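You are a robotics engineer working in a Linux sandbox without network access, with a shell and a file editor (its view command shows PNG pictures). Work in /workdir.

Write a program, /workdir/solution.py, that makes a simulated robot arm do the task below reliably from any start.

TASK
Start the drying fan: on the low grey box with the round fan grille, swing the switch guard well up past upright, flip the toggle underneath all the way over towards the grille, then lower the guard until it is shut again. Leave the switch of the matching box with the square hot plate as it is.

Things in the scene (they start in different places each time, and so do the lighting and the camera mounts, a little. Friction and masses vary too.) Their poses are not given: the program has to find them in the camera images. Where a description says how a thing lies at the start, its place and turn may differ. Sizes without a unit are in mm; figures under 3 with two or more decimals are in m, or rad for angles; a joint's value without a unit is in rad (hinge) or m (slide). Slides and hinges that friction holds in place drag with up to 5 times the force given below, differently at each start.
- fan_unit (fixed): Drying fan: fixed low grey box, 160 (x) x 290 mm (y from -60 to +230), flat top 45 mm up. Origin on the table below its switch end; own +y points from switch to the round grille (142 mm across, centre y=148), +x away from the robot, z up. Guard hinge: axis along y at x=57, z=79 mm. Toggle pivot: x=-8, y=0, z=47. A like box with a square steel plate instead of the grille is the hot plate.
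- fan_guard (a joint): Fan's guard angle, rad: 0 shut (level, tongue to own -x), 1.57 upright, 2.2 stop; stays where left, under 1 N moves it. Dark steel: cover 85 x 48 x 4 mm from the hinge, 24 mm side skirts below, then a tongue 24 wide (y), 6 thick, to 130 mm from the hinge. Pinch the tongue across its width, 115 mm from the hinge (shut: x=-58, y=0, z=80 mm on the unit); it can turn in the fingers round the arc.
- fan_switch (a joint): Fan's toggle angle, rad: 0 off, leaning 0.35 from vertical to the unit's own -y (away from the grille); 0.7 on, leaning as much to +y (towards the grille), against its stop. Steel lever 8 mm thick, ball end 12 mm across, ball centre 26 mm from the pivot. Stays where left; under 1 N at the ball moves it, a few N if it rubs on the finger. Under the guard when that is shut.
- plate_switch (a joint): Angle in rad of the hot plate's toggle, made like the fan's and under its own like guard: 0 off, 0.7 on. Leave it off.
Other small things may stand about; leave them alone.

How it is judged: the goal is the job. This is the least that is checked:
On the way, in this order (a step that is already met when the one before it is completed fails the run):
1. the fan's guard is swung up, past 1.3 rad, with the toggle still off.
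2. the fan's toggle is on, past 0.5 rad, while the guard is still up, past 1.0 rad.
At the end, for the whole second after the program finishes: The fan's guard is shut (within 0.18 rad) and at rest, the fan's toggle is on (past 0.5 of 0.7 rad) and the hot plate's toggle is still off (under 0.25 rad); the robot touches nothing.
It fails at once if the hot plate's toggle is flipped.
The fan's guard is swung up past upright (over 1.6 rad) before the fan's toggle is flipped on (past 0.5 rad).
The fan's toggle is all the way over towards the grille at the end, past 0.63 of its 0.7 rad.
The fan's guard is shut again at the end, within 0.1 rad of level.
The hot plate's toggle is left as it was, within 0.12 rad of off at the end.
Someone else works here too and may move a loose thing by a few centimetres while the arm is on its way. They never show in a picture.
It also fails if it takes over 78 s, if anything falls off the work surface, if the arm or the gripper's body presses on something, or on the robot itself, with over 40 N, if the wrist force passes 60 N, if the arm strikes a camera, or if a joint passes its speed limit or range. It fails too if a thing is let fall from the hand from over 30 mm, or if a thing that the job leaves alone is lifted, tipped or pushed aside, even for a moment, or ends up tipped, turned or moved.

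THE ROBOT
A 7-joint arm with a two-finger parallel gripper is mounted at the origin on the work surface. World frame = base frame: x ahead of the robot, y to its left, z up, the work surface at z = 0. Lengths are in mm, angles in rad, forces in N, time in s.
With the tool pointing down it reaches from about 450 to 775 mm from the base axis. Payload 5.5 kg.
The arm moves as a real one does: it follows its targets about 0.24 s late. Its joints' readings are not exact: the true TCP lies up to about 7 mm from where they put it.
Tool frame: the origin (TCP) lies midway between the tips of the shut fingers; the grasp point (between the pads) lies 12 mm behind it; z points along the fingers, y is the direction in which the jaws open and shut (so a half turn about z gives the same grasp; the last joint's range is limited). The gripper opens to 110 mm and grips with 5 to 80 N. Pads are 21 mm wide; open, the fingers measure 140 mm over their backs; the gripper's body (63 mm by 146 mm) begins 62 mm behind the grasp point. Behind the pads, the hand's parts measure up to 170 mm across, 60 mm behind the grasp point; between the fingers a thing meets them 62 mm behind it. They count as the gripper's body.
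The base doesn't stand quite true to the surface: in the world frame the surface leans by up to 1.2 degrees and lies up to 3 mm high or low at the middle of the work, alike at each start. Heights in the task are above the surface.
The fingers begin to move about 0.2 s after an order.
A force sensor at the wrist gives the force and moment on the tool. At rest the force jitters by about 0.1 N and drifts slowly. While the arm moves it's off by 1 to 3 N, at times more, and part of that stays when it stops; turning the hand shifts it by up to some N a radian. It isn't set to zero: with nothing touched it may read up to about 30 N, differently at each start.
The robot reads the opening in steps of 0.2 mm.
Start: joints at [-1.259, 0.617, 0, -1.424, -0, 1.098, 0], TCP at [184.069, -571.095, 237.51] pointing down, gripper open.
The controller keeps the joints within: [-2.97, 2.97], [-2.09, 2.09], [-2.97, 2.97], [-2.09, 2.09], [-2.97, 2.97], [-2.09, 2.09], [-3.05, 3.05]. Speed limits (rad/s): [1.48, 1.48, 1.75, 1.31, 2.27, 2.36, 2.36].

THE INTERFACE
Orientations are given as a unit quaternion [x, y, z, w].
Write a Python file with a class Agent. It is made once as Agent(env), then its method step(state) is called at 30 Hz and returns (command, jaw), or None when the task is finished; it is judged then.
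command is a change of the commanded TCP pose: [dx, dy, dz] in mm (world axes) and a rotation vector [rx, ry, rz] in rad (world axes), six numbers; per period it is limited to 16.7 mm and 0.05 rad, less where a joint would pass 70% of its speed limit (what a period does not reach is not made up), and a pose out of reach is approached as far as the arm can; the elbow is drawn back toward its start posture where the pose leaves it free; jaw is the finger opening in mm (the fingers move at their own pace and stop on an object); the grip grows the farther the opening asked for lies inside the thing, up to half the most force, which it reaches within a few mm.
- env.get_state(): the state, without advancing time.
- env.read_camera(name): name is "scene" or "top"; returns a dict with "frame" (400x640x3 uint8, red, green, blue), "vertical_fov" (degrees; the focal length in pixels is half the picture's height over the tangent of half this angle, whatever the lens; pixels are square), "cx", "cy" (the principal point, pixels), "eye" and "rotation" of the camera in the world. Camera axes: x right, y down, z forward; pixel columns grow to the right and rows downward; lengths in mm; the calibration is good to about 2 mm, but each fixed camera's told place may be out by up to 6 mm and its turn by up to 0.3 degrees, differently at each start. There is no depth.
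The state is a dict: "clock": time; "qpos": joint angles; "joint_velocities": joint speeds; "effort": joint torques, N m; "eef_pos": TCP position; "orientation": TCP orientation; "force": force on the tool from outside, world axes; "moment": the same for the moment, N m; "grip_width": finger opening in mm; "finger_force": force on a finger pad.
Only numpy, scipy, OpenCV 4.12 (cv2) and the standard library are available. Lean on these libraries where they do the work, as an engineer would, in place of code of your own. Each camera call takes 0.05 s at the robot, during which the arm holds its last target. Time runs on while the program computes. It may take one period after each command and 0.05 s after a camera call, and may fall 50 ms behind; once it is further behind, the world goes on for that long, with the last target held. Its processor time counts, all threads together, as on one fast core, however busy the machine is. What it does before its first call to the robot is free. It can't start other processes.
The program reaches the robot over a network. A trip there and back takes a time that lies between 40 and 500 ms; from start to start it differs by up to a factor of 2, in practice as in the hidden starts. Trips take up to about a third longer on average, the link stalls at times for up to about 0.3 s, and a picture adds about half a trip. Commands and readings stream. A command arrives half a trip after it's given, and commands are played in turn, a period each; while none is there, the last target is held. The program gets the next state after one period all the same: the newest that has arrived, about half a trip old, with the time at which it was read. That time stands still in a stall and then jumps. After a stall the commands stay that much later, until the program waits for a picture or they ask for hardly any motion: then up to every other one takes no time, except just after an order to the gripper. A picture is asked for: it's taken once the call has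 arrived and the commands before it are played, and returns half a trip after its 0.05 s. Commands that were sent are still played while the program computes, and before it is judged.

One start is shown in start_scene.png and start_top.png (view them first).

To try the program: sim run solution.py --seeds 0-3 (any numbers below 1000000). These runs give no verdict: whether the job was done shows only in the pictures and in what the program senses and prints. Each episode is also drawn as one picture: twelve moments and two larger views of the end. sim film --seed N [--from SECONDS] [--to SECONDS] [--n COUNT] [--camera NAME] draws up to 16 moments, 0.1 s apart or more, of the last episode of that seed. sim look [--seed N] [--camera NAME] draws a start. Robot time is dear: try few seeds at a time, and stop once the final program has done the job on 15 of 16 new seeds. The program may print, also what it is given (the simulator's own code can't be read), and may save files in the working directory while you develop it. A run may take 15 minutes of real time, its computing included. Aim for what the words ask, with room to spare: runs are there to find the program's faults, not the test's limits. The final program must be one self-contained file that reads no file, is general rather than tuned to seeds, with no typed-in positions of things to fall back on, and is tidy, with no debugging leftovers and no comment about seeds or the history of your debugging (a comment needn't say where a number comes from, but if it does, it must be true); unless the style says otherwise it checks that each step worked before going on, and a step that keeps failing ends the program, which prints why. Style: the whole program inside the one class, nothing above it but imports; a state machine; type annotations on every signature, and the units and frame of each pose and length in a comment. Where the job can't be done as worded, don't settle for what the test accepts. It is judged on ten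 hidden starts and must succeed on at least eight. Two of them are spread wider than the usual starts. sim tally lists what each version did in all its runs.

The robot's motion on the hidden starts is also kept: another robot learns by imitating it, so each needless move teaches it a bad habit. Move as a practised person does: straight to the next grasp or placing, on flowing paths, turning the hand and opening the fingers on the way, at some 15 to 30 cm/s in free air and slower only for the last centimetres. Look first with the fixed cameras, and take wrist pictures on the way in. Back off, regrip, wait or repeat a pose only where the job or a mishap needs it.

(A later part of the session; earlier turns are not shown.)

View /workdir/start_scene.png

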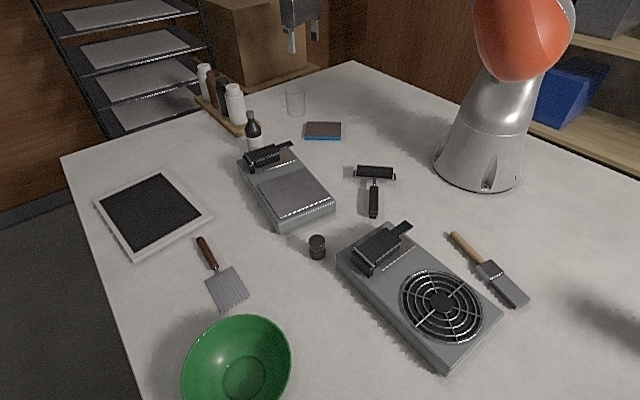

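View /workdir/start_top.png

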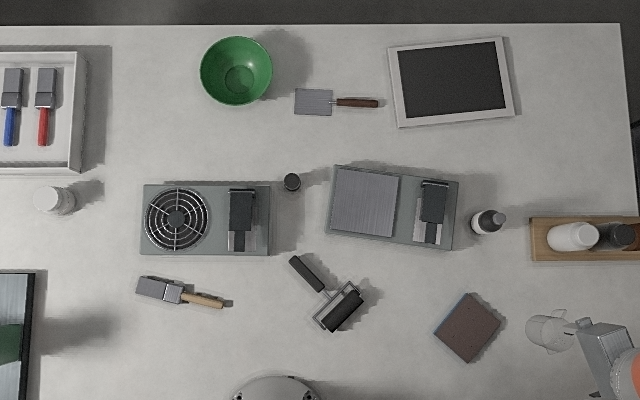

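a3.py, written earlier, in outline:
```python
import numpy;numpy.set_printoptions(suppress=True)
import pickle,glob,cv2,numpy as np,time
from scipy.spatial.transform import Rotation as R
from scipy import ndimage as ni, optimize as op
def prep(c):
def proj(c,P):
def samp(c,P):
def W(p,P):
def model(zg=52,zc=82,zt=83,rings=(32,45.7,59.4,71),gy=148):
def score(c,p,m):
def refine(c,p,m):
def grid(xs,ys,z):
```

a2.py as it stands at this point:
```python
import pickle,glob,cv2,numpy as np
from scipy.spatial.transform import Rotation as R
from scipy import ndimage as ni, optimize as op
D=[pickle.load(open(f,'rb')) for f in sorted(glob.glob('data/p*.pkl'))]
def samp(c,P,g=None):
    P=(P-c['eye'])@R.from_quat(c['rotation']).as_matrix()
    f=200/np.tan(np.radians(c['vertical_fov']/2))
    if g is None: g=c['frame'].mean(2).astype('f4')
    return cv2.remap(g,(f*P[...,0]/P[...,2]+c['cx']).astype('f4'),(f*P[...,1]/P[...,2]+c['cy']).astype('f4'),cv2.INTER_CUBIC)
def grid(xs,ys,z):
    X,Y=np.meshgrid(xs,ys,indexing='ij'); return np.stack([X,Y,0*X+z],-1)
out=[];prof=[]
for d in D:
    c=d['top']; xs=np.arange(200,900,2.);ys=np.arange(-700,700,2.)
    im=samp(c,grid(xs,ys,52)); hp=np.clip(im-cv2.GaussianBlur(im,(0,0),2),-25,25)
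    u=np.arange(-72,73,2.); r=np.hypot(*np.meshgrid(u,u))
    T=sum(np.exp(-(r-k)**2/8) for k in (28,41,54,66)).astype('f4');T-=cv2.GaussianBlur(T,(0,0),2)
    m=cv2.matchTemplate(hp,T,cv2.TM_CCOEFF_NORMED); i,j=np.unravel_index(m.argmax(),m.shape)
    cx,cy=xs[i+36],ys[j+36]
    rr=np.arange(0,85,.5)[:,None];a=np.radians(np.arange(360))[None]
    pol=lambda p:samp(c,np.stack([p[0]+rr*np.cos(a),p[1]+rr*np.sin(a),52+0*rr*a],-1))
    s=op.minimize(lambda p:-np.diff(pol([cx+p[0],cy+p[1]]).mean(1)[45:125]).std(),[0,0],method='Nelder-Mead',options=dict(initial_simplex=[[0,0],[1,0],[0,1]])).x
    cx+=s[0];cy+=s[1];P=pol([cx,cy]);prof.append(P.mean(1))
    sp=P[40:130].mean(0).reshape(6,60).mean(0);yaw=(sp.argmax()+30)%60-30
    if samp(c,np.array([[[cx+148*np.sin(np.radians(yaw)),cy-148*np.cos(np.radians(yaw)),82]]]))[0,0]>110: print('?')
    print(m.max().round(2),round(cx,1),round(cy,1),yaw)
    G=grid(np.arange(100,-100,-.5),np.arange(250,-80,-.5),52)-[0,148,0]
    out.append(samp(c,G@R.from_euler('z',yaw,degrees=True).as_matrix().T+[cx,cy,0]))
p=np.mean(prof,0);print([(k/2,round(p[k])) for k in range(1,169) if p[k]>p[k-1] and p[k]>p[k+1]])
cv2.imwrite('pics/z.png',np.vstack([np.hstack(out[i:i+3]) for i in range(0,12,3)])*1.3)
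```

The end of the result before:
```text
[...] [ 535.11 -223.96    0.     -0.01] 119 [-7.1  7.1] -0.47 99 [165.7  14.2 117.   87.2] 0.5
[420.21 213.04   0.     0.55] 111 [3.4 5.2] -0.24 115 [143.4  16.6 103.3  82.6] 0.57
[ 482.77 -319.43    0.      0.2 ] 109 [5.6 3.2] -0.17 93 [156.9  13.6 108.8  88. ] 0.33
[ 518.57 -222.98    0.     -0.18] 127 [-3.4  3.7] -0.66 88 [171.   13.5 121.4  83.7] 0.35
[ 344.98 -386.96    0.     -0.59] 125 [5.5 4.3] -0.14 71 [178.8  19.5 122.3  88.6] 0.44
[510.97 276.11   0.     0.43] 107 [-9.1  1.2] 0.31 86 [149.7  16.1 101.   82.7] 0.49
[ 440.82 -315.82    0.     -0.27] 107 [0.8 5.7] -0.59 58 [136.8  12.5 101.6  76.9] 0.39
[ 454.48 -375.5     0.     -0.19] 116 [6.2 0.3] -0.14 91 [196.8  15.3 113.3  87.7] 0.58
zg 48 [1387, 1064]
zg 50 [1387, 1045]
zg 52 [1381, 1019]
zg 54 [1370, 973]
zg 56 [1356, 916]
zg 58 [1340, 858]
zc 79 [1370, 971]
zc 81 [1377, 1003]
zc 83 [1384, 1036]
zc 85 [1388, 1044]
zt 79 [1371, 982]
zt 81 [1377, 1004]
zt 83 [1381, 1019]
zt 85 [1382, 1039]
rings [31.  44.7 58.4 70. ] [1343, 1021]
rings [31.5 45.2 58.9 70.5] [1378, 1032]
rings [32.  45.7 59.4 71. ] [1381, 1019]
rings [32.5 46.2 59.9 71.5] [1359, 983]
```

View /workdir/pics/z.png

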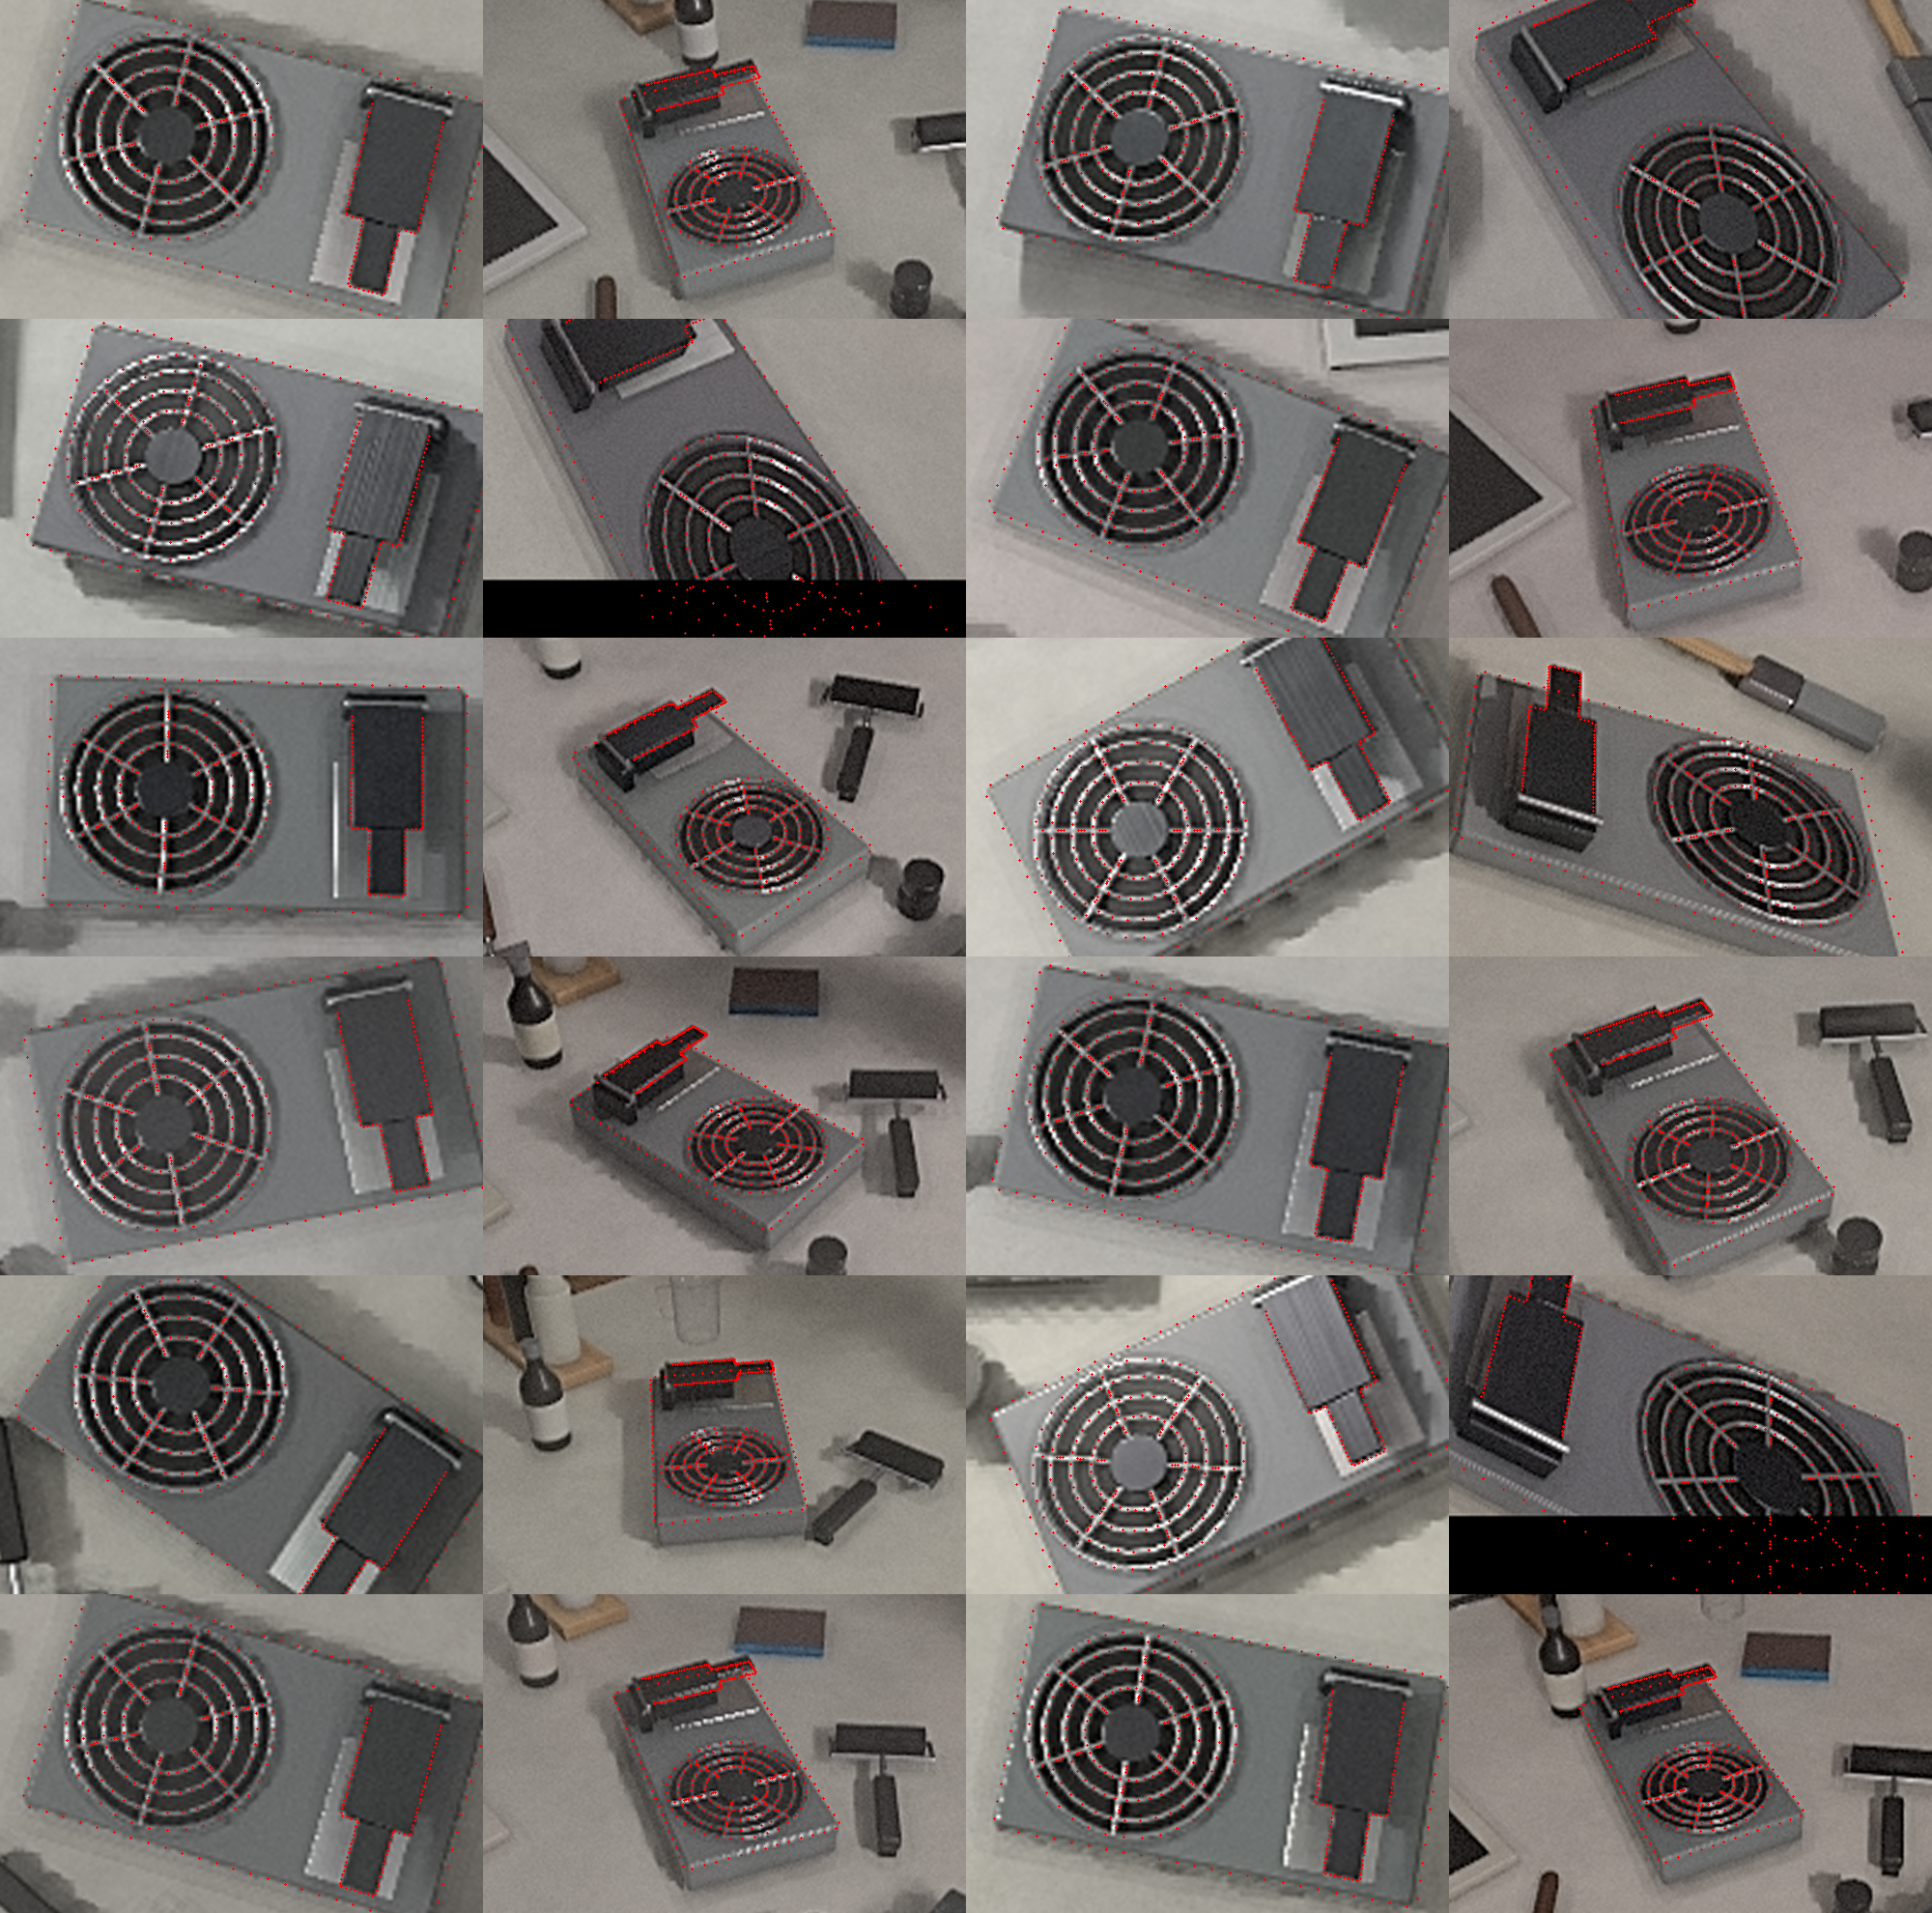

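```bash
cd /workdir; cat > a5.py <<'E'
from a3 import *
K=dict(zg=48,zc=83,zt=83,rings=(31.9,45.6,59.3,71))
m=model(**K);res=[]
for d in D:
    prep(d['top']);prep(d['scene']);p,s,q,t,x=find(d,m);res.append((p,q))
    A=0;b=0;A0=0;b0=0
    for c,pp in((d['top'],p),(d['scene'],q)):
        g=W(pp,np.array([0,60,60.]));v=g-c['eye'];r=np.linalg.norm(v);v/=r
        w=(np.eye(3)-np.outer(v,v))/(3**2+(r*.0026)**2);A=A+w;b=b+w@g
    X=np.linalg.solve(A,b)
    A[2,2]+=1/9;b[2]+=60/9;X2=np.linalg.solve(A,b)
    print(p.round(2),round(s),round(t),(q-p)[:2].round(1),np.degrees(q-p)[3].round(2),(X-W(p,np.array([0,60,60.]))).round(1),(X2-W(p,np.array([0,60,60.]))).round(1), round(np.hypot(*W(p,np.array([-58,0,0.]))[:2])))
for name,vals in (('zg',(45,46,47,48,49,50)),('zc',(81,82,83,84,85)),('zt',(81,82,83,84,85)),('gy',(147,148,149))):
    for v in vals:
        m=model(**{**K,name:v});print(name,v,[round(sum(refine(d[c],r[i],m)[1] for d,r in zip(D,res))) for i,c in enumerate(('top','scene'))])
E
python3 a5.py
```

```text
[ 518.43 -347.54    0.     -0.27] 117 74 [-12.5  -7.6] 0.03 [-4.7  3.8 12.3] [-5.8 -0.8  2.4] 569
[503.63 122.53   0.    -0.24] 112 103 [ 7.  -9.1] 0.39 [ 3.7 -5.8 -1. ] [ 3.8 -5.8 -0.2] 468
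[538.57 162.16   0.    -0.25] 108 68 [ 0.5 -2.8] 1.19 [ 0.  -1.6  2.3] [-0.3 -1.6  0.3] 514
[ 555.07 -290.41    0.     -0.39] 122 90 [ 1.5 -4.7] 0.63 [ 1.  -0.9  2.4] [ 0.9 -1.7  0.5] 569
[ 535.33 -223.85    0.     -0.01] 118 100 [-9.4  4.9] -0.3 [-4.9  4.1  3.1] [-5.2  3.2  0.6] 527
[419.97 214.01   0.     0.55] 111 122 [1.7 4.8] 0.34 [-0.6  3.2 -3.5] [ 0.5  3.  -0.6] 414
[ 483.02 -319.55    0.      0.19] 110 93 [3.6 0. ] 0.12 [ 1.4 -1.2 -2.1] [ 1.7 -0.5 -0.4] 539
[ 518.82 -222.92    0.     -0.18] 127 95 [-3.7  1.2] 0.16 [-2.   1.5  1.7] [-2.2  1.   0.3] 508
[ 344.94 -387.07    0.     -0.59] 124 64 [2.7 0.5] -0.01 [ 0.8 -1.  -1.7] [ 1.1 -0.4 -0.3] 463
[510.56 277.15   0.     0.42] 113 92 [-12.1  -0.9] 0.42 [-2.8 -2.8 13.7] [-6.2 -1.2  2.1] 523
[ 440.84 -315.96    0.     -0.27] 107 64 [-1.1  2.3] -0.19 [-0.8  0.7 -0.8] [-0.7  0.9 -0.2] 488
[ 454.25 -375.77    0.     -0.2 ] 117 100 [ 4.8 -3.2] 0.23 [ 2.6 -2.  -0.7] [ 2.7 -1.8 -0.1] 539
zg 45 [1372, 1048]
zg 46 [1379, 1057]
zg 47 [1384, 1064]
zg 48 [1387, 1065]
zg 49 [1388, 1062]
zg 50 [1388, 1057]
zc 81 [1384, 1061]
zc 82 [1386, 1064]
zc 83 [1387, 1065]
zc 84 [1387, 1061]
zc 85 [1387, 1054]
zt 81 [1385, 1049]
zt 82 [1386, 1058]
zt 83 [1387, 1065]
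zt 84 [1387, 1067]
zt 85 [1387, 1065]
gy 147 [1366, 1050]
gy 148 [1387, 1065]
gy 149 [1383, 1068]
```

```bash
cd /workdir; cat > solution.py <<'E'
from enum import Enum, auto
from typing import Any, Callable, Generator, Iterator, Optional

import cv2
import numpy as np
from scipy import interpolate, ndimage, optimize
from scipy.spatial.transform import Rotation


class Agent:
    """Starts the drying fan: guard up, toggle over, guard shut.

    Lengths are in mm, angles in rad, forces in N and times in s. "World" is the
    robot's base frame. "Unit" is the fan's own frame: origin on the table under
    the switch, +y towards the grille, +x towards the guard's hinge, z up.
    """

    class State(Enum):
        LOOK = auto()
        APPROACH = auto()
        TEST = auto()
        DONE = auto()
        FAILED = auto()

    PERIOD = 1 / 30  # s
    HINGE = np.array([57.0, 0.0, 79.0])  # mm, unit frame
    PINCH_RADIUS = 115.0  # mm from the hinge
    GRILLE = np.array([0.0, 148.0, 48.0])  # mm, unit frame: centre of the wires
    RINGS = (31.9, 45.6, 59.3, 71.0)  # mm, radii of the grille's bright rings
    PAD_DEPTH = 12.0  # mm from the TCP back to the grasp point
    SHOULDER = np.array([0.0, 0.0, 360.0])  # mm, world
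    HAND_LENGTH = 283.5  # mm from the wrist centre to the TCP
    MIN_WRIST_REACH = 440.0  # mm from shoulder to wrist that keeps the elbow off its limit
    JAW_CLEAR = 50.0

    def __init__(self, env: Any) -> None:
        self.env = env
        self.ridges, self.edges = self.fan_model()
        self.sensed = env.get_state()
        self.target = np.array(self.sensed["eef_pos"])  # mm, world: commanded TCP
        self.attitude = Rotation.from_quat(self.sensed["orientation"])  # world: commanded
        self.jaw = float(self.sensed["grip_width"])  # mm, commanded opening
        self.origin = np.zeros(3)  # mm, world: the unit frame's origin
        self.axes = Rotation.identity()  # unit frame to world
        self.commands = self.run()

    def step(self, state: dict) -> Optional[tuple[np.ndarray, float]]:
        self.sensed = state
        return next(self.commands, None)

    def run(self) -> Iterator[tuple[np.ndarray, float]]:
        self.state = self.State.LOOK
        while self.state not in (self.State.DONE, self.State.FAILED):
            self.state = yield from getattr(self, self.state.name.lower())()

    def look(self) -> Generator:
        self.locate_fan(self.view("top"), self.view("scene"))
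        yield from ()
        return self.State.APPROACH

    def approach(self) -> Generator:
        self.jaw = self.JAW_CLEAR
        start = self.target
        goal = self.to_world(self.tongue(0.0))
        over = goal + [0, 0, 140]
        polar = np.linspace(*[[np.hypot(*p[:2]), np.arctan2(p[1], p[0]), p[2]] for p in (start, over)], 7)
        sweep = [[r * np.cos(a), r * np.sin(a), z] for r, a, z in polar]
        points = self.timed(self.curve([*sweep, goal + [0, 0, 70], goal]), 280.0)
        turn = (self.attitude * self.hand_attitude(start).inv()).as_rotvec()
        for k, point in enumerate(points):
            s = min(1.0, (k + 1) / (0.8 * len(points)))
            yield self.command(point, turn * (1 - s * s * (3 - 2 * s)))
        return self.State.TEST

    def hold(self, t: float) -> Generator:
        for _ in range(round(t / self.PERIOD)):
            yield self.command(self.target)

    def test(self) -> Generator:
        yield from self.hold(1.0)
        f0 = self.sensed["force"]
        ey = self.axes.apply([0, 1, 0])
        while self.jaw > 22.5 and abs((self.sensed["force"] - f0) @ ey) < 5:
            self.jaw -= 0.3
            yield self.command(self.target)
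        yield from self.hold(1.0)
        for k in range(120):
            f = (self.sensed["force"] - f0) @ ey
            if abs(f) < 5: self.jaw = max(23, self.jaw - 0.15)
            d = ey * np.clip(f * 0.015, -.15, .15)
            self.origin += d
            yield self.command(self.target + d)
        arc = self.to_world(np.array([self.tongue(a) for a in np.linspace(0, 1.9, 100)]))
        for p in self.timed(arc, 100):
            if np.linalg.norm(self.sensed["force"] - f0) > 35: return self.State.FAILED
            yield self.command(p)
        yield from self.hold(1.0)
        self.jaw = 46
        yield from self.hold(1.0)
        t = self.tongue(1.9)
        for p in self.timed(self.to_world(self.curve([t, t + [-20, 0, 25], [-8, 2, 200], [-8, 2, 130], [-8, 2, 62]])), 200):
            yield self.command(p)
        yield from self.hold(0.7)
        f0 = self.sensed["force"]
        for k in range(120):
            if (self.sensed["force"] - f0) @ ey < -8: break
            yield self.command(self.target + ey * .25)
        yield from self.hold(1.0)
        return self.State.DONE

    def to_world(self, points: np.ndarray) -> np.ndarray:
        return self.origin + self.axes.apply(points)

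    def tongue(self, angle: float) -> np.ndarray:
        arm = self.PINCH_RADIUS * np.array([-np.cos(angle), 0.0, np.sin(angle)])
        return self.HINGE + arm - [0.0, 0.0, self.PAD_DEPTH]

    def hand_attitude(self, point: np.ndarray) -> Rotation:
        wrist = point + [0.0, 0.0, self.HAND_LENGTH] - self.SHOULDER
        shortfall = self.MIN_WRIST_REACH - np.linalg.norm(wrist)
        lean = 10.0 * np.logaddexp(0.0, shortfall / 10.0) / self.HAND_LENGTH
        return self.axes * Rotation.from_rotvec([0.0, np.pi + lean, 0.0])

    def command(self, point: np.ndarray, turn: np.ndarray = np.zeros(3)) -> tuple[np.ndarray, float]:
        attitude = Rotation.from_rotvec(turn) * self.hand_attitude(point)
        change = np.r_[point - self.target, (attitude * self.attitude.inv()).as_rotvec()]
        self.target, self.attitude = point, attitude
        return change, self.jaw

    @staticmethod
    def curve(controls: list) -> np.ndarray:
        degree = min(3, len(controls) - 1)
        knots = np.r_[[0] * degree, np.linspace(0, 1, len(controls) - degree + 1), [1] * degree]
        return interpolate.BSpline(knots, np.array(controls, float), degree)(np.linspace(0, 1, 200))

    def timed(self, path: np.ndarray, speed: float) -> np.ndarray:
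        along = np.r_[0, np.cumsum(np.linalg.norm(np.diff(path, axis=0), axis=1))]
        left = along[-1] - along
        pace = np.minimum(speed, np.sqrt(2 * np.minimum(600 * along, 250 * left)))
        times = np.r_[0, np.cumsum(2 * np.diff(along) / (pace[1:] + pace[:-1]))]
        ticks = np.linspace(0, times[-1], int(times[-1] / self.PERIOD) + 2)[1:]
        return interpolate.interp1d(times, path, axis=0)(ticks)

    def fan_model(self) -> tuple[np.ndarray, np.ndarray]:
        wires = []
        for radius in self.RINGS:
            for a in np.radians(np.arange(5, 360, 10)):
                out = np.array([np.cos(a), np.sin(a), 0.0])
                wires.append((self.GRILLE + radius * out, out))
        for a in np.radians(np.arange(0, 360, 60)):
            out = np.array([np.cos(a), np.sin(a), 0.0])
            for radius in (23, 25, 27, 37, 39, 41, 51, 53, 55, 65):
                wires.append((self.GRILLE + radius * out + [0, 0, 1], np.cross([0, 0, 1], out)))
        box = [(-80, -60), (80, -60), (80, 230), (-80, 230), (-80, -60)]
        guard = [(50, -24), (-28, -24), (-28, -12), (-73, -12), (-73, 12), (-28, 12), (-28, 24), (50, 24)]
        outline = []
        for corners, height, spacing in ((box, 45.0, 12.0), (guard, 83.0, 3.0)):
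            corners = np.c_[corners, np.full(len(corners), height)]
            for a, b in zip(corners, corners[1:]):
                length = np.linalg.norm(b - a)
                count = int(length / spacing)
                across = np.cross([0, 0, 1], (b - a) / length)
                outline += [(a + (k + 0.5) / count * (b - a), across) for k in range(count)]
        (p, n), (q, m) = np.swapaxes(wires, 0, 1), np.swapaxes(outline, 0, 1)
        return np.stack([p, p + 4 * n, p - 4 * n]), np.stack([q + 2 * m, q - 2 * m])

    def view(self, name: str) -> dict:
        shot = self.env.read_camera(name)
        grey = np.log(shot["frame"].mean(axis=2, dtype=np.float32) + 20)
        return {
            "image": cv2.GaussianBlur(grey, (0, 0), 0.6),
            "eye": np.array(shot["eye"]),
            "axes": Rotation.from_quat(shot["rotation"]).as_matrix(),
            "focal": grey.shape[0] / 2 / np.tan(np.radians(shot["vertical_fov"]) / 2),
            "centre": np.array([shot["cx"], shot["cy"]]),
        }

    @staticmethod
    def brightness(view: dict, points: np.ndarray) -> np.ndarray:
        rays = (points - view["eye"]) @ view["axes"]
        pixels = view["focal"] * rays[..., :2] / rays[..., 2:] + view["centre"]
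        return ndimage.map_coordinates(view["image"], [pixels[..., 1], pixels[..., 0]], order=1, cval=np.nan)

    @staticmethod
    def placed(pose: np.ndarray, points: np.ndarray) -> np.ndarray:
        c, s = np.cos(pose[2]), np.sin(pose[2])
        return points @ np.array([[c, s, 0], [-s, c, 0], [0, 0, 1]]) + [pose[0], pose[1], 0]

    def match(self, view: dict, pose: np.ndarray) -> float:
        wire, left, right = self.brightness(view, self.placed(pose, self.ridges))
        inner, outer = self.brightness(view, self.placed(pose, self.edges))
        ridge = np.clip(wire - (left + right) / 2, -0.4, 0.4)
        edge = np.tanh(2 * np.abs(inner - outer)) / 2
        return float(np.nansum(ridge) + np.nansum(edge))

    def fit(self, view: dict, guesses: list) -> tuple[np.ndarray, float]:
        guess = max(guesses, key=lambda pose: self.match(view, pose))
        simplex = guess + np.vstack([np.zeros(3), np.diag([1.5, 1.5, 0.015])])
        best = optimize.minimize(lambda pose: -self.match(view, pose), guess, method="Nelder-Mead",
                                 options={"initial_simplex": simplex, "xatol": 0.05, "fatol": 0.02})
        return best.x, -best.fun

    def find_grille(self, view: dict) -> np.ndarray:
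        xs, ys = np.arange(50, 950, 2.0), np.arange(-800, 800, 2.0)
        plane = np.stack(np.meshgrid(xs, ys, [self.GRILLE[2]], indexing="ij"), axis=-1)[:, :, 0]
        flat = self.brightness(view, plane)
        detail = np.nan_to_num(np.clip(flat - cv2.GaussianBlur(flat, (0, 0), 2), -0.25, 0.25))
        span = np.arange(-72, 73, 2.0)
        radius = np.hypot(*np.meshgrid(span, span))
        rings = sum(np.exp(-((radius - r) ** 2) / 8) for r in self.RINGS).astype(np.float32)
        response = cv2.filter2D(detail, -1, rings - cv2.GaussianBlur(rings, (0, 0), 2))
        return plane[np.unravel_index(response.argmax(), response.shape)][:2]

    def locate_fan(self, top: dict, scene: dict) -> bool:
        x, y = self.find_grille(top)
        arm = self.GRILLE[1]
        pose, score = self.fit(top, [np.array([x + arm * np.sin(a), y - arm * np.cos(a), a])
                                     for a in np.radians(np.arange(-90, 91))])
        sights = [(top, pose)]
        shifts = range(-24, 25, 3)
        other, s2 = self.fit(scene, [pose + [dx, dy, 0] for dx in shifts for dy in shifts])
        sights.append((scene, other))
        mark = np.array([0.0, 60.0, 60.0])
        weight = np.diag([0.0, 0.0, 1 / 3.0**2])
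        moment = weight @ mark
        for view, seen in sights:
            point = self.placed(seen, mark)
            ray = point - view["eye"]
            across = (np.eye(3) - np.outer(ray, ray) / (ray @ ray)) / (3.0**2 + 0.0026**2 * (ray @ ray))
            weight, moment = weight + across, moment + across @ point
        self.axes = Rotation.from_rotvec([0.0, 0.0, pose[2]])
        self.origin = np.linalg.solve(weight, moment) - self.axes.apply(mark)
        print(pose, score, other, s2, self.origin)
        return True
E
cat > devtail.py <<'E'

_Base = Agent
import pickle, os
class Agent(_Base):
    def __init__(s, env):
        s.log=[]; s.shots=[]; s.real=env
        class Env:
            def get_state(e): return env.get_state()
            def read_camera(e,n):
                r=env.read_camera(n); s.shots.append((n,r)); return r
        super().__init__(Env())
    def step(s, st):
        r=super().step(st)
        s.log.append(dict(st=st,state=s.state.name,target=np.array(s.target),jaw=s.jaw,origin=np.array(s.origin),axes=s.axes.as_matrix(),att=s.attitude.as_quat()))
        if r is None:
            s.shots+= [(n,s.real.read_camera(n)) for n in('top','scene')]
            os.makedirs('/workdir/logs',exist_ok=True)
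            k=len(os.listdir('/workdir/logs')); pickle.dump((s.log,s.shots),open('/workdir/logs/%03d.pkl'%k,'wb')); print('log',k)
        return r
E
cat > show.py <<'E'
import pickle,sys,numpy as np
log,_=pickle.load(open('logs/%03d.pkl'%int(sys.argv[1]),'rb'));n=int(sys.argv[2]) if len(sys.argv)>2 else 3
only=sys.argv[3].split(',') if len(sys.argv)>3 else None
o=log[1]['origin'];A=log[1]['axes'];f0=log[0]['st']['force']
F=lambda v:' '.join('%7.1f'%x for x in v)
for k,l in enumerate(log):
    s=l['st']
    if k%n==0 and (not only or l['state'] in only): print('%4d %5.2f %-8s'%(k,s['clock'],l['state'][:8]),F((l['target']-o)@A),'|',F((s['eef_pos']-o)@A),'|',F((s['force']-f0)@A),'| %5.1f %5.1f %5.1f'%(l['jaw'],s['grip_width'],s['finger_force']))
E
cat solution.py devtail.py > dev.py; sim run dev.py --seeds 0; python3 show.py 0 3
```

```text
seed 0: ran (14.59 s, 0.07 s of it while the program computed)
  peaks (forces smoothed over 0.04 s; joint_speed as a share of its limit): {'wrist_N': 51.78, 'joint_speed': 0.26}
  printed:
    [ 5.18431610e+02 -3.47544813e+02 -2.72773842e-01] 116.87388610839844 [ 5.05909304e+02 -3.55110353e+02 -2.72228149e-01] 73.74867248535156 [ 512.65952437 -348.30615465    2.35093686]
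    log 0
seed 0 drawn, picture: /workdir/pics/film_13_0.png
1 run
   0  0.00 APPROACH  -255.4  -302.2   235.1 |  -256.4  -303.1   235.2 |     0.0     0.0     0.0 |  50.0 110.4   0.0
   3  0.38 APPROACH  -252.4  -299.5   234.8 |  -256.4  -303.1   235.2 |    -0.0    -0.0     0.1 |  50.0 110.4   0.0
   6  0.48 APPROACH  -244.5  -292.3   234.0 |  -256.3  -303.0   235.2 |    -0.2    -0.4    -0.1 |  50.0 110.4   0.0
   9  0.58 APPROACH  -232.3  -281.0   232.7 |  -255.1  -301.9   235.0 |    -1.2    -0.5    -0.4 |  50.0 107.5   0.0
  12  0.68 APPROACH  -216.0  -265.5   231.0 |  -252.1  -299.2   234.7 |    -1.8    -0.8     0.3 |  50.0  78.3   0.0
  15  0.78 APPROACH  -196.8  -246.1   229.0 |  -244.8  -292.7   234.0 |    -2.1    -1.1     0.2 |  50.0  53.1   0.0
  18  0.88 APPROACH  -178.3  -225.5   226.9 |  -234.0  -282.7   232.8 |    -1.4    -1.3    -0.5 |  50.0  50.5   0.0
  21  0.98 APPROACH  -160.8  -204.1   224.8 |  -219.9  -269.5   231.4 |    -1.5    -1.7    -0.8 |  50.0  50.1   0.0
  24  1.07 APPROACH  -144.2  -182.0   222.7 |  -204.6  -254.3   229.8 |    -1.0     0.3     0.3 |  50.0  50.1   0.0
  27  1.18 APPROACH  -128.8  -159.0   220.6 |  -185.5  -233.8   227.7 |     0.0    -0.8     0.1 |  50.0  50.1   0.0
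  30  1.28 APPROACH  -114.5  -135.3   218.4 |  -168.0  -213.3   225.7 |    -1.5    -0.6     0.3 |  50.0  50.1   0.0
  33  1.38 APPROACH  -101.4  -110.9   216.3 |  -151.2  -191.6   223.5 |    -0.3     1.1     0.1 |  50.0  50.1   0.0
  36  1.48 APPROACH   -89.5   -85.9   214.2 |  -135.4  -169.1   221.4 |    -0.3     0.1     0.5 |  50.0  50.1   0.0
  39  1.57 APPROACH   -78.8   -60.4   212.0 |  -121.8  -147.7   219.5 |    -1.3    -0.3    -0.2 |  50.0  50.1   0.0
  42  1.68 APPROACH   -69.4   -34.5   208.7 |  -107.0  -121.6   217.2 |    -1.0    -0.7    -0.3 |  50.0  50.1   0.0
  45  1.78 APPROACH   -62.2   -13.0   195.8 |   -94.6   -96.9   215.1 |    -2.6    -0.4    -0.5 |  50.0  50.1   0.0
  48  1.88 APPROACH   -59.3    -4.1   173.8 |   -83.4   -71.7   212.7 |    -0.4    -0.6     0.0 |  50.0  50.1   0.0
  51  1.98 APPROACH   -58.5    -1.5   152.3 |   -73.4   -46.8   208.1 |    -0.6     0.0     1.8 |  50.0  50.1   0.0
  54  2.08 APPROACH   -58.2    -0.5   133.1 |   -66.5   -27.7   198.1 |    -0.5     1.2     1.3 |  50.0  50.1   0.0
  57  2.17 APPROACH   -58.1    -0.2   116.3 |   -61.9   -14.2   181.4 |    -1.8     0.6     0.6 |  50.0  50.1   0.0
  60  2.28 APPROACH   -58.0    -0.1   101.9 |   -59.5    -6.6   160.7 |    -0.8     1.1     0.3 |  50.0  50.1   0.0
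  63  2.38 APPROACH   -58.0    -0.0    90.1 |   -58.5    -3.3   143.5 |    -2.0    -0.9    -0.3 |  50.0  50.1   0.0
  66  2.48 APPROACH   -58.0    -0.0    80.8 |   -58.1    -1.6   126.1 |    -1.9    -0.5    -0.6 |  50.0  50.1   0.0
  69  2.58 APPROACH   -58.0    -0.0    73.8 |   -57.9    -0.7   109.6 |    -1.6    -0.8    -0.3 |  50.0  50.1   0.0
  72  2.68 APPROACH   -58.0    -0.0    70.7 |   -57.9    -0.3    96.8 |    -1.6    -0.8    -1.0 |  50.0  50.1   0.0
  75  2.78 APPROACH   -58.0    -0.0    67.9 |   -57.9    -0.1    86.4 |    -0.8    -0.5    -1.6 |  50.0  50.1   0.0
  78  2.88 TEST       -58.0     0.0    67.0 |   -58.0    -0.0    78.7 |    -1.3    -1.3    -0.5 |  50.0  50.1   0.0
  81  2.98 TEST       -58.0     0.0    67.0 |   -58.0     0.0    73.6 |    -1.3    -1.1    -0.1 |  50.0  50.1   0.0
  84  3.08 TEST       -58.0     0.0    67.0 |   -58.0     0.0    70.1 |    -1.2    -0.4    -0.3 |  50.0  50.1   0.0
  87  3.18 TEST       -58.0     0.0    67.0 |   -58.0     0.0    68.3 |    -1.4    -1.0    -0.4 |  50.0  50.1   0.0
  90  3.28 TEST       -58.0     0.0    67.0 |   -58.0     0.0    67.5 |    -1.4    -1.0    -0.1 |  50.0  50.1   0.0
  93  3.38 TEST       -58.0     0.0    67.0 |   -58.0     0.0    67.2 |    -1.5    -1.0    -0.1 |  50.0  50.1   0.0
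  96  3.48 TEST       -58.0     0.0    67.0 |   -58.0    -0.0    67.1 |    -1.6    -0.9     0.1 |  50.0  50.1   0.0
  99  3.58 TEST       -58.0     0.0    67.0 |   -58.0     0.0    67.0 |    -1.5    -1.0     0.1 |  50.0  50.1   0.0
 102  3.68 TEST       -58.0     0.0    67.0 |   -58.0     0.0    67.0 |    -1.5    -0.8     0.0 |  50.0  50.1   0.0
 105  3.77 TEST       -58.0     0.0    67.0 |   -58.0     0.0    67.0 |    -1.6    -0.9     0.0 |  50.0  50.1   0.0
 108  3.88 TEST       -58.0     0.0    67.0 |   -58.0     0.0    67.0 |    -1.5    -0.9    -0.0 |  49.4  50.1   0.0
 111  3.98 TEST       -58.0     0.0    67.0 |   -58.0     0.0    67.0 |    -1.5    -0.9     0.1 |  48.5  50.1   0.0
 114  4.08 TEST       -58.0     0.0    67.0 |   -58.0     0.0    67.0 |    -1.6    -0.9     0.0 |  47.6  50.1   0.0
 117  4.18 TEST       -58.0     0.0    67.0 |   -58.0    -0.0    67.0 |    -1.5    -1.0    -0.1 |  46.7  49.6   0.0
 120  4.28 TEST       -58.0     0.0    67.0 |   -58.0     0.0    67.0 |    -1.5    -0.9    -0.1 |  45.8  48.8   0.0
 123  4.38 TEST       -58.0     0.0    67.0 |   -58.0     0.0    67.0 |    -1.5    -1.0     0.0 |  44.9  48.0   0.0
 126  4.47 TEST       -58.0     0.0    67.0 |   -58.0     0.0    67.0 |    -1.5    -0.7    -0.1 |  44.0  47.2   0.0
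 129  4.58 TEST       -58.0     0.0    67.0 |   -58.0     0.0    67.0 |    -1.5    -0.8    -0.0 |  43.1  46.1   0.0
 132  4.67 TEST       -58.0     0.0    67.0 |   -58.0     0.0    67.0 |    -1.6    -0.9    -0.1 |  42.2  45.3   0.0
 135  4.78 TEST       -58.0     0.0    67.0 |   -58.0     0.0    67.0 |    -1.6    -0.9    -0.1 |  41.3  44.5   0.0
 138  4.88 TEST       -58.0     0.0    67.0 |   -58.0     0.0    67.0 |    -1.6    -0.9    -0.0 |  40.4  43.5   0.0
 141  4.98 TEST       -58.0     0.0    67.0 |   -58.0     0.0    67.0 |    -1.5    -0.8    -0.1 |  39.5  42.6   0.0
 144  5.08 TEST       -58.0     0.0    67.0 |   -58.0     0.0    67.0 |    -1.5    -0.9    -0.0 |  38.6  41.8   0.0
 147  5.17 TEST       -58.0     0.0    67.0 |   -58.0     0.0    67.0 |    -1.6    -1.0     0.1 |  37.7  41.0   0.0
 150  5.28 TEST       -58.0     0.0    67.0 |   -58.0     0.0    67.0 |    -1.6    -1.0     0.1 |  36.8  40.0   0.0
 153  5.38 TEST       -58.0     0.0    67.0 |   -58.0     0.0    67.0 |    -1.6    -0.8     0.0 |  35.9  39.1   0.0
 156  5.48 TEST       -58.0     0.0    67.0 |   -58.0     0.0    67.0 |    -1.5    -0.8     0.1 |  35.0  38.1   0.0
 159  5.58 TEST       -58.0     0.0    67.0 |   -58.0    -0.0    67.0 |    -1.5    -0.9    -0.1 |  34.1  37.3   0.0
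 162  5.67 TEST       -58.0     0.0    67.0 |   -58.0     0.0    67.0 |    -1.4    -0.9     0.1 |  33.2  36.5   0.0
 165  5.78 TEST       -58.0     0.0    67.0 |   -58.0     0.0    67.0 |    -1.5    -1.0     0.1 |  32.3  35.4   0.0
 168  5.88 TEST       -58.0     0.0    67.0 |   -58.0     0.0    67.0 |    -1.5    -0.9     0.1 |  31.4  34.6   0.0
 171  5.98 TEST       -58.0     0.0    67.0 |   -58.0     0.0    67.0 |    -1.6    -0.9     0.0 |  30.5  33.6   0.0
 174  6.08 TEST       -58.0     0.0    67.0 |   -58.0     0.0    67.0 |    -1.5    -0.8    -0.0 |  29.6  32.8   0.0
 177  6.18 TEST       -58.0     0.0    67.0 |   -58.0    -0.0    67.0 |    -1.6    -0.9     0.1 |  28.7  31.7   0.0
 180  6.28 TEST       -58.0     0.0    67.0 |   -58.0     0.0    67.0 |    -1.7    -0.9    -0.0 |  27.8  30.9   0.0
 183  6.38 TEST       -58.0     0.0    67.0 |   -58.0    -0.0    67.0 |    -1.6    -0.9     0.0 |  26.9  30.1   0.0
 186  6.48 TEST       -58.0     0.0    67.0 |   -58.0     0.0    67.0 |    -1.6    -0.9     0.0 |  26.0  29.0   0.0
 189  6.58 TEST       -58.0     0.0    67.0 |   -58.0    -0.0    67.0 |    -1.6    -0.9     0.0 |  25.1  28.2   0.0
 192  6.68 TEST       -58.0     0.0    67.0 |   -58.0    -0.0    67.0 |    -1.4    -0.9     0.0 |  24.2  27.4   0.0
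 195  6.78 TEST       -58.0     0.0    67.0 |   -58.0     0.0    67.0 |    -1.6    -0.8     0.1 |  23.3  26.4   0.0
 198  6.88 TEST       -58.0     0.0    67.0 |   -58.0     0.1    67.0 |    -1.6     1.8     0.5 |  22.4  25.5   1.4
 201  6.97 TEST       -58.0     0.0    67.0 |   -58.0     0.4    67.0 |    -1.9     4.8     1.3 |  22.4  24.7   2.9
 204  7.08 TEST       -58.0     0.0    67.0 |   -58.1     0.6    66.9 |    -2.1     7.4     1.6 |  22.4  23.9   8.7
 207  7.18 TEST       -58.0     0.0    67.0 |   -58.1     0.6    66.9 |    -2.3     7.1     1.6 |  22.4  23.5  40.0
 210  7.28 TEST       -58.0     0.0    67.0 |   -58.1     0.6    66.9 |    -2.1     7.1     1.6 |  22.4  23.5  40.0
 213  7.38 TEST       -58.0     0.0    67.0 |   -58.1     0.6    66.9 |    -2.0     6.9     1.5 |  22.4  23.5  40.0
 216  7.48 TEST       -58.0     0.0    67.0 |   -58.1     0.6    67.0 |    -2.1     7.1     1.6 |  22.4  23.5  40.0
 219  7.58 TEST       -58.0     0.0    67.0 |   -58.1     0.6    66.9 |    -2.1     7.0     1.6 |  22.4  23.5  40.0
 222  7.68 TEST       -58.0     0.0    67.0 |   -58.1     0.6    67.0 |    -2.2     7.0     1.7 |  22.4  23.5  40.0
 225  7.78 TEST       -58.0     0.0    67.0 |   -58.1     0.6    66.9 |    -2.1     7.1     1.4 |  22.4  23.5  40.0
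 228  7.88 TEST       -58.0     0.0    67.0 |   -58.1     0.6    66.9 |    -2.1     6.9     1.6 |  22.4  23.5  40.0
 231  7.98 TEST       -58.0     0.4    67.0 |   -58.1     0.6    66.9 |    -2.0     7.1     1.5 |  22.4  23.5  40.0
 234  8.08 TEST       -58.0     0.7    67.0 |   -58.0     0.6    66.9 |    -2.0     7.1     1.5 |  22.4  23.5  40.0
 237  8.18 TEST       -58.0     1.1    67.0 |   -58.1     0.7    67.0 |    -2.1     6.2     1.5 |  22.4  23.5  40.0
 240  8.28 TEST       -58.0     1.3    67.0 |   -58.1     0.8    66.9 |    -2.1     4.4     1.0 |  22.4  23.5  40.0
 243  8.38 TEST       -58.0     1.5    67.0 |   -58.1     0.9    67.0 |    -2.1     2.1     0.6 |  23.0  23.5  40.0
 246  8.48 TEST       -58.0     1.6    67.0 |   -58.1     1.0    67.0 |    -1.9    -0.2     0.1 |  23.0  23.5  40.0
 249  8.58 TEST       -58.0     1.6    67.0 |   -58.1     1.2    67.0 |    -1.9    -1.9    -0.4 |  23.0  23.5  40.0
 252  8.68 TEST       -58.0     1.5    67.0 |   -58.0     1.2    67.0 |    -1.8    -3.4    -0.8 |  23.0  23.7  29.6
 255  8.78 TEST       -58.0     1.4    67.0 |   -58.0     1.3    67.0 |    -1.6    -3.9    -1.0 |  23.0  23.7  29.6
 258  8.88 TEST       -58.0     1.2    67.0 |   -58.0     1.3    67.0 |    -1.7    -4.2    -1.1 |  23.0  23.7  29.6
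 261  8.98 TEST       -58.0     1.1    67.0 |   -58.1     1.3    67.0 |    -1.8    -3.7    -0.8 |  23.0  23.7  29.6
 264  9.08 TEST       -58.0     1.0    67.0 |   -58.1     1.2    67.0 |    -2.1    -2.8    -0.6 |  23.0  23.7  29.6
 267  9.18 TEST       -58.0     0.9    67.0 |   -58.1     1.2    67.0 |    -2.2    -1.9    -0.2 |  23.0  23.7  29.6
 270  9.28 TEST       -58.0     0.9    67.0 |   -58.1     1.1    67.0 |    -2.2    -0.9     0.1 |  23.0  23.7  29.6
 273  9.38 TEST       -58.0     0.9    67.0 |   -58.1     1.1    67.0 |    -2.1    -0.2     0.3 |  23.0  23.7  29.6
 276  9.45 TEST       -58.0     1.0    67.0 |   -58.1     1.1    67.0 |    -2.2     0.1     0.1 |  23.0  23.7  29.6
 279  9.58 TEST       -58.0     1.0    67.0 |   -58.1     1.0    67.0 |    -2.2     0.2     0.3 |  23.0  23.7  29.6
 282  9.68 TEST       -58.0     1.1    67.0 |   -58.1     1.1    67.0 |    -2.2     0.2     0.3 |  23.0  23.7  29.6
 285  9.78 TEST       -58.0     1.1    67.0 |   -58.1     1.0    67.0 |    -2.2    -0.2     0.3 |  23.0  23.7  29.6
 288  9.88 TEST       -58.0     1.2    67.0 |   -58.1     1.1    67.0 |    -2.1    -0.6     0.0 |  23.0  23.7  29.6
 291  9.98 TEST       -58.0     1.2    67.0 |   -58.1     1.1    67.0 |    -2.1    -0.8    -0.0 |  23.0  23.7  29.6
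 294 10.07 TEST       -58.0     1.2    67.0 |   -58.1     1.1    67.0 |    -2.1    -1.2     0.0 |  23.0  23.7  29.6
 297 10.18 TEST       -58.0     1.2    67.0 |   -58.1     1.1    67.0 |    -1.8    -1.3    -0.1 |  23.0  23.7  29.6
 300 10.28 TEST       -58.0     1.1    67.0 |   -58.1     1.2    67.0 |    -1.8    -1.5    -0.1 |  23.0  23.7  29.6
 303 10.38 TEST       -58.0     1.1    67.0 |   -58.0     1.1    67.0 |    -2.0    -1.4    -0.2 |  23.0  23.7  29.6
 306 10.47 TEST       -58.0     1.1    67.0 |   -58.0     1.1    67.0 |    -1.9    -1.4    -0.1 |  23.0  23.7  29.6
 309 10.57 TEST       -58.0     1.1    67.0 |   -58.1     1.1    67.0 |    -2.0    -1.2    -0.1 |  23.0  23.7  29.6
 312 10.68 TEST       -58.0     1.1    67.0 |   -58.1     1.1    67.0 |    -2.0    -0.9     0.0 |  23.0  23.7  29.6
 315 10.78 TEST       -58.0     1.1    67.0 |   -58.1     1.1    67.0 |    -2.1    -1.0     0.1 |  23.0  23.7  29.6
 318 10.88 TEST       -58.0     1.1    67.0 |   -58.1     1.1    67.0 |    -2.1    -0.8     0.3 |  23.0  23.7  29.6
 321 10.97 TEST       -58.0     1.1    67.0 |   -58.1     1.1    67.0 |    -2.1    -0.9     0.1 |  23.0  23.7  29.6
 324 11.07 TEST       -58.0     1.1    67.0 |   -58.1     1.1    67.0 |    -2.3    -0.8     0.1 |  23.0  23.7  29.6
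 327 11.18 TEST       -58.0     1.1    67.0 |   -58.1     1.1    67.0 |    -2.1    -0.8     0.1 |  23.0  23.7  29.6
 330 11.28 TEST       -58.0     1.1    67.0 |   -58.1     1.1    67.0 |    -2.1    -0.9     0.0 |  23.0  23.7  29.6
 333 11.38 TEST       -58.0     1.1    67.0 |   -58.1     1.1    67.0 |    -2.3    -1.0     0.1 |  23.0  23.7  29.6
 336 11.48 TEST       -58.0     1.1    67.0 |   -58.1     1.1    67.0 |    -2.2    -0.9     0.1 |  23.0  23.7  29.6
 339 11.58 TEST       -58.0     1.1    67.0 |   -58.1     1.1    67.0 |    -2.1    -1.0     0.1 |  23.0  23.7  29.6
 342 11.68 TEST       -58.0     1.1    67.0 |   -58.1     1.1    67.0 |    -2.1    -0.9     0.2 |  23.0  23.7  29.6
 345 11.78 TEST       -58.0     1.1    67.0 |   -58.1     1.1    67.0 |    -2.1    -0.9     0.2 |  23.0  23.7  29.6
 348 11.88 TEST       -58.0     1.1    67.0 |   -58.1     1.1    67.0 |    -2.2    -1.0     0.0 |  23.0  23.7  29.6
 351 11.98 TEST       -58.0     1.1    70.0 |   -58.1     1.1    67.0 |    -2.1    -1.0     0.1 |  23.0  23.7  29.6
 354 12.08 TEST       -57.4     1.1    78.4 |   -58.1     1.1    67.0 |    -1.8    -1.1    -1.0 |  23.0  23.7  29.6
 357 12.18 TEST       -56.0     1.1    88.1 |   -58.0     1.1    67.8 |    -0.0    -1.2    -3.3 |  23.0  23.7  29.6
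 360 12.28 TEST       -53.8     1.1    97.8 |   -57.8     1.2    71.3 |     1.9    -1.0    -5.9 |  23.0  23.7  29.6
 363 12.38 TEST       -50.8     1.1   107.1 |   -57.1     1.1    78.0 |     2.5    -0.8    -5.9 |  23.0  23.7  29.5
 366 12.48 TEST       -46.9     1.1   116.2 |   -55.6     1.1    86.3 |     4.2    -0.4    -5.8 |  23.0  23.7  29.2
 369 12.58 TEST       -42.3     1.1   125.0 |   -53.4     1.1    95.4 |     7.5    -0.4    -7.6 |  23.0  23.7  28.7
 372 12.68 TEST       -37.0     1.1   133.3 |   -50.3     1.1   104.6 |    11.4    -1.3    -9.9 |  23.0  23.7  28.0
 375 12.78 TEST       -30.9     1.1   141.1 |   -46.3     1.2   113.6 |    15.6    -0.8   -13.2 |  23.0  23.7  27.5
 378 12.88 TEST       -24.3     1.1   148.4 |   -42.1     1.2   121.6 |    19.6    -1.1   -17.4 |  23.0  23.7  27.2
 381 12.98 TEST       -17.0     1.1   155.0 |   -36.5     1.2   130.6 |    23.8    -1.9   -22.9 |  23.0  23.7  27.0
```

View /workdir/pics/film_13_0.png

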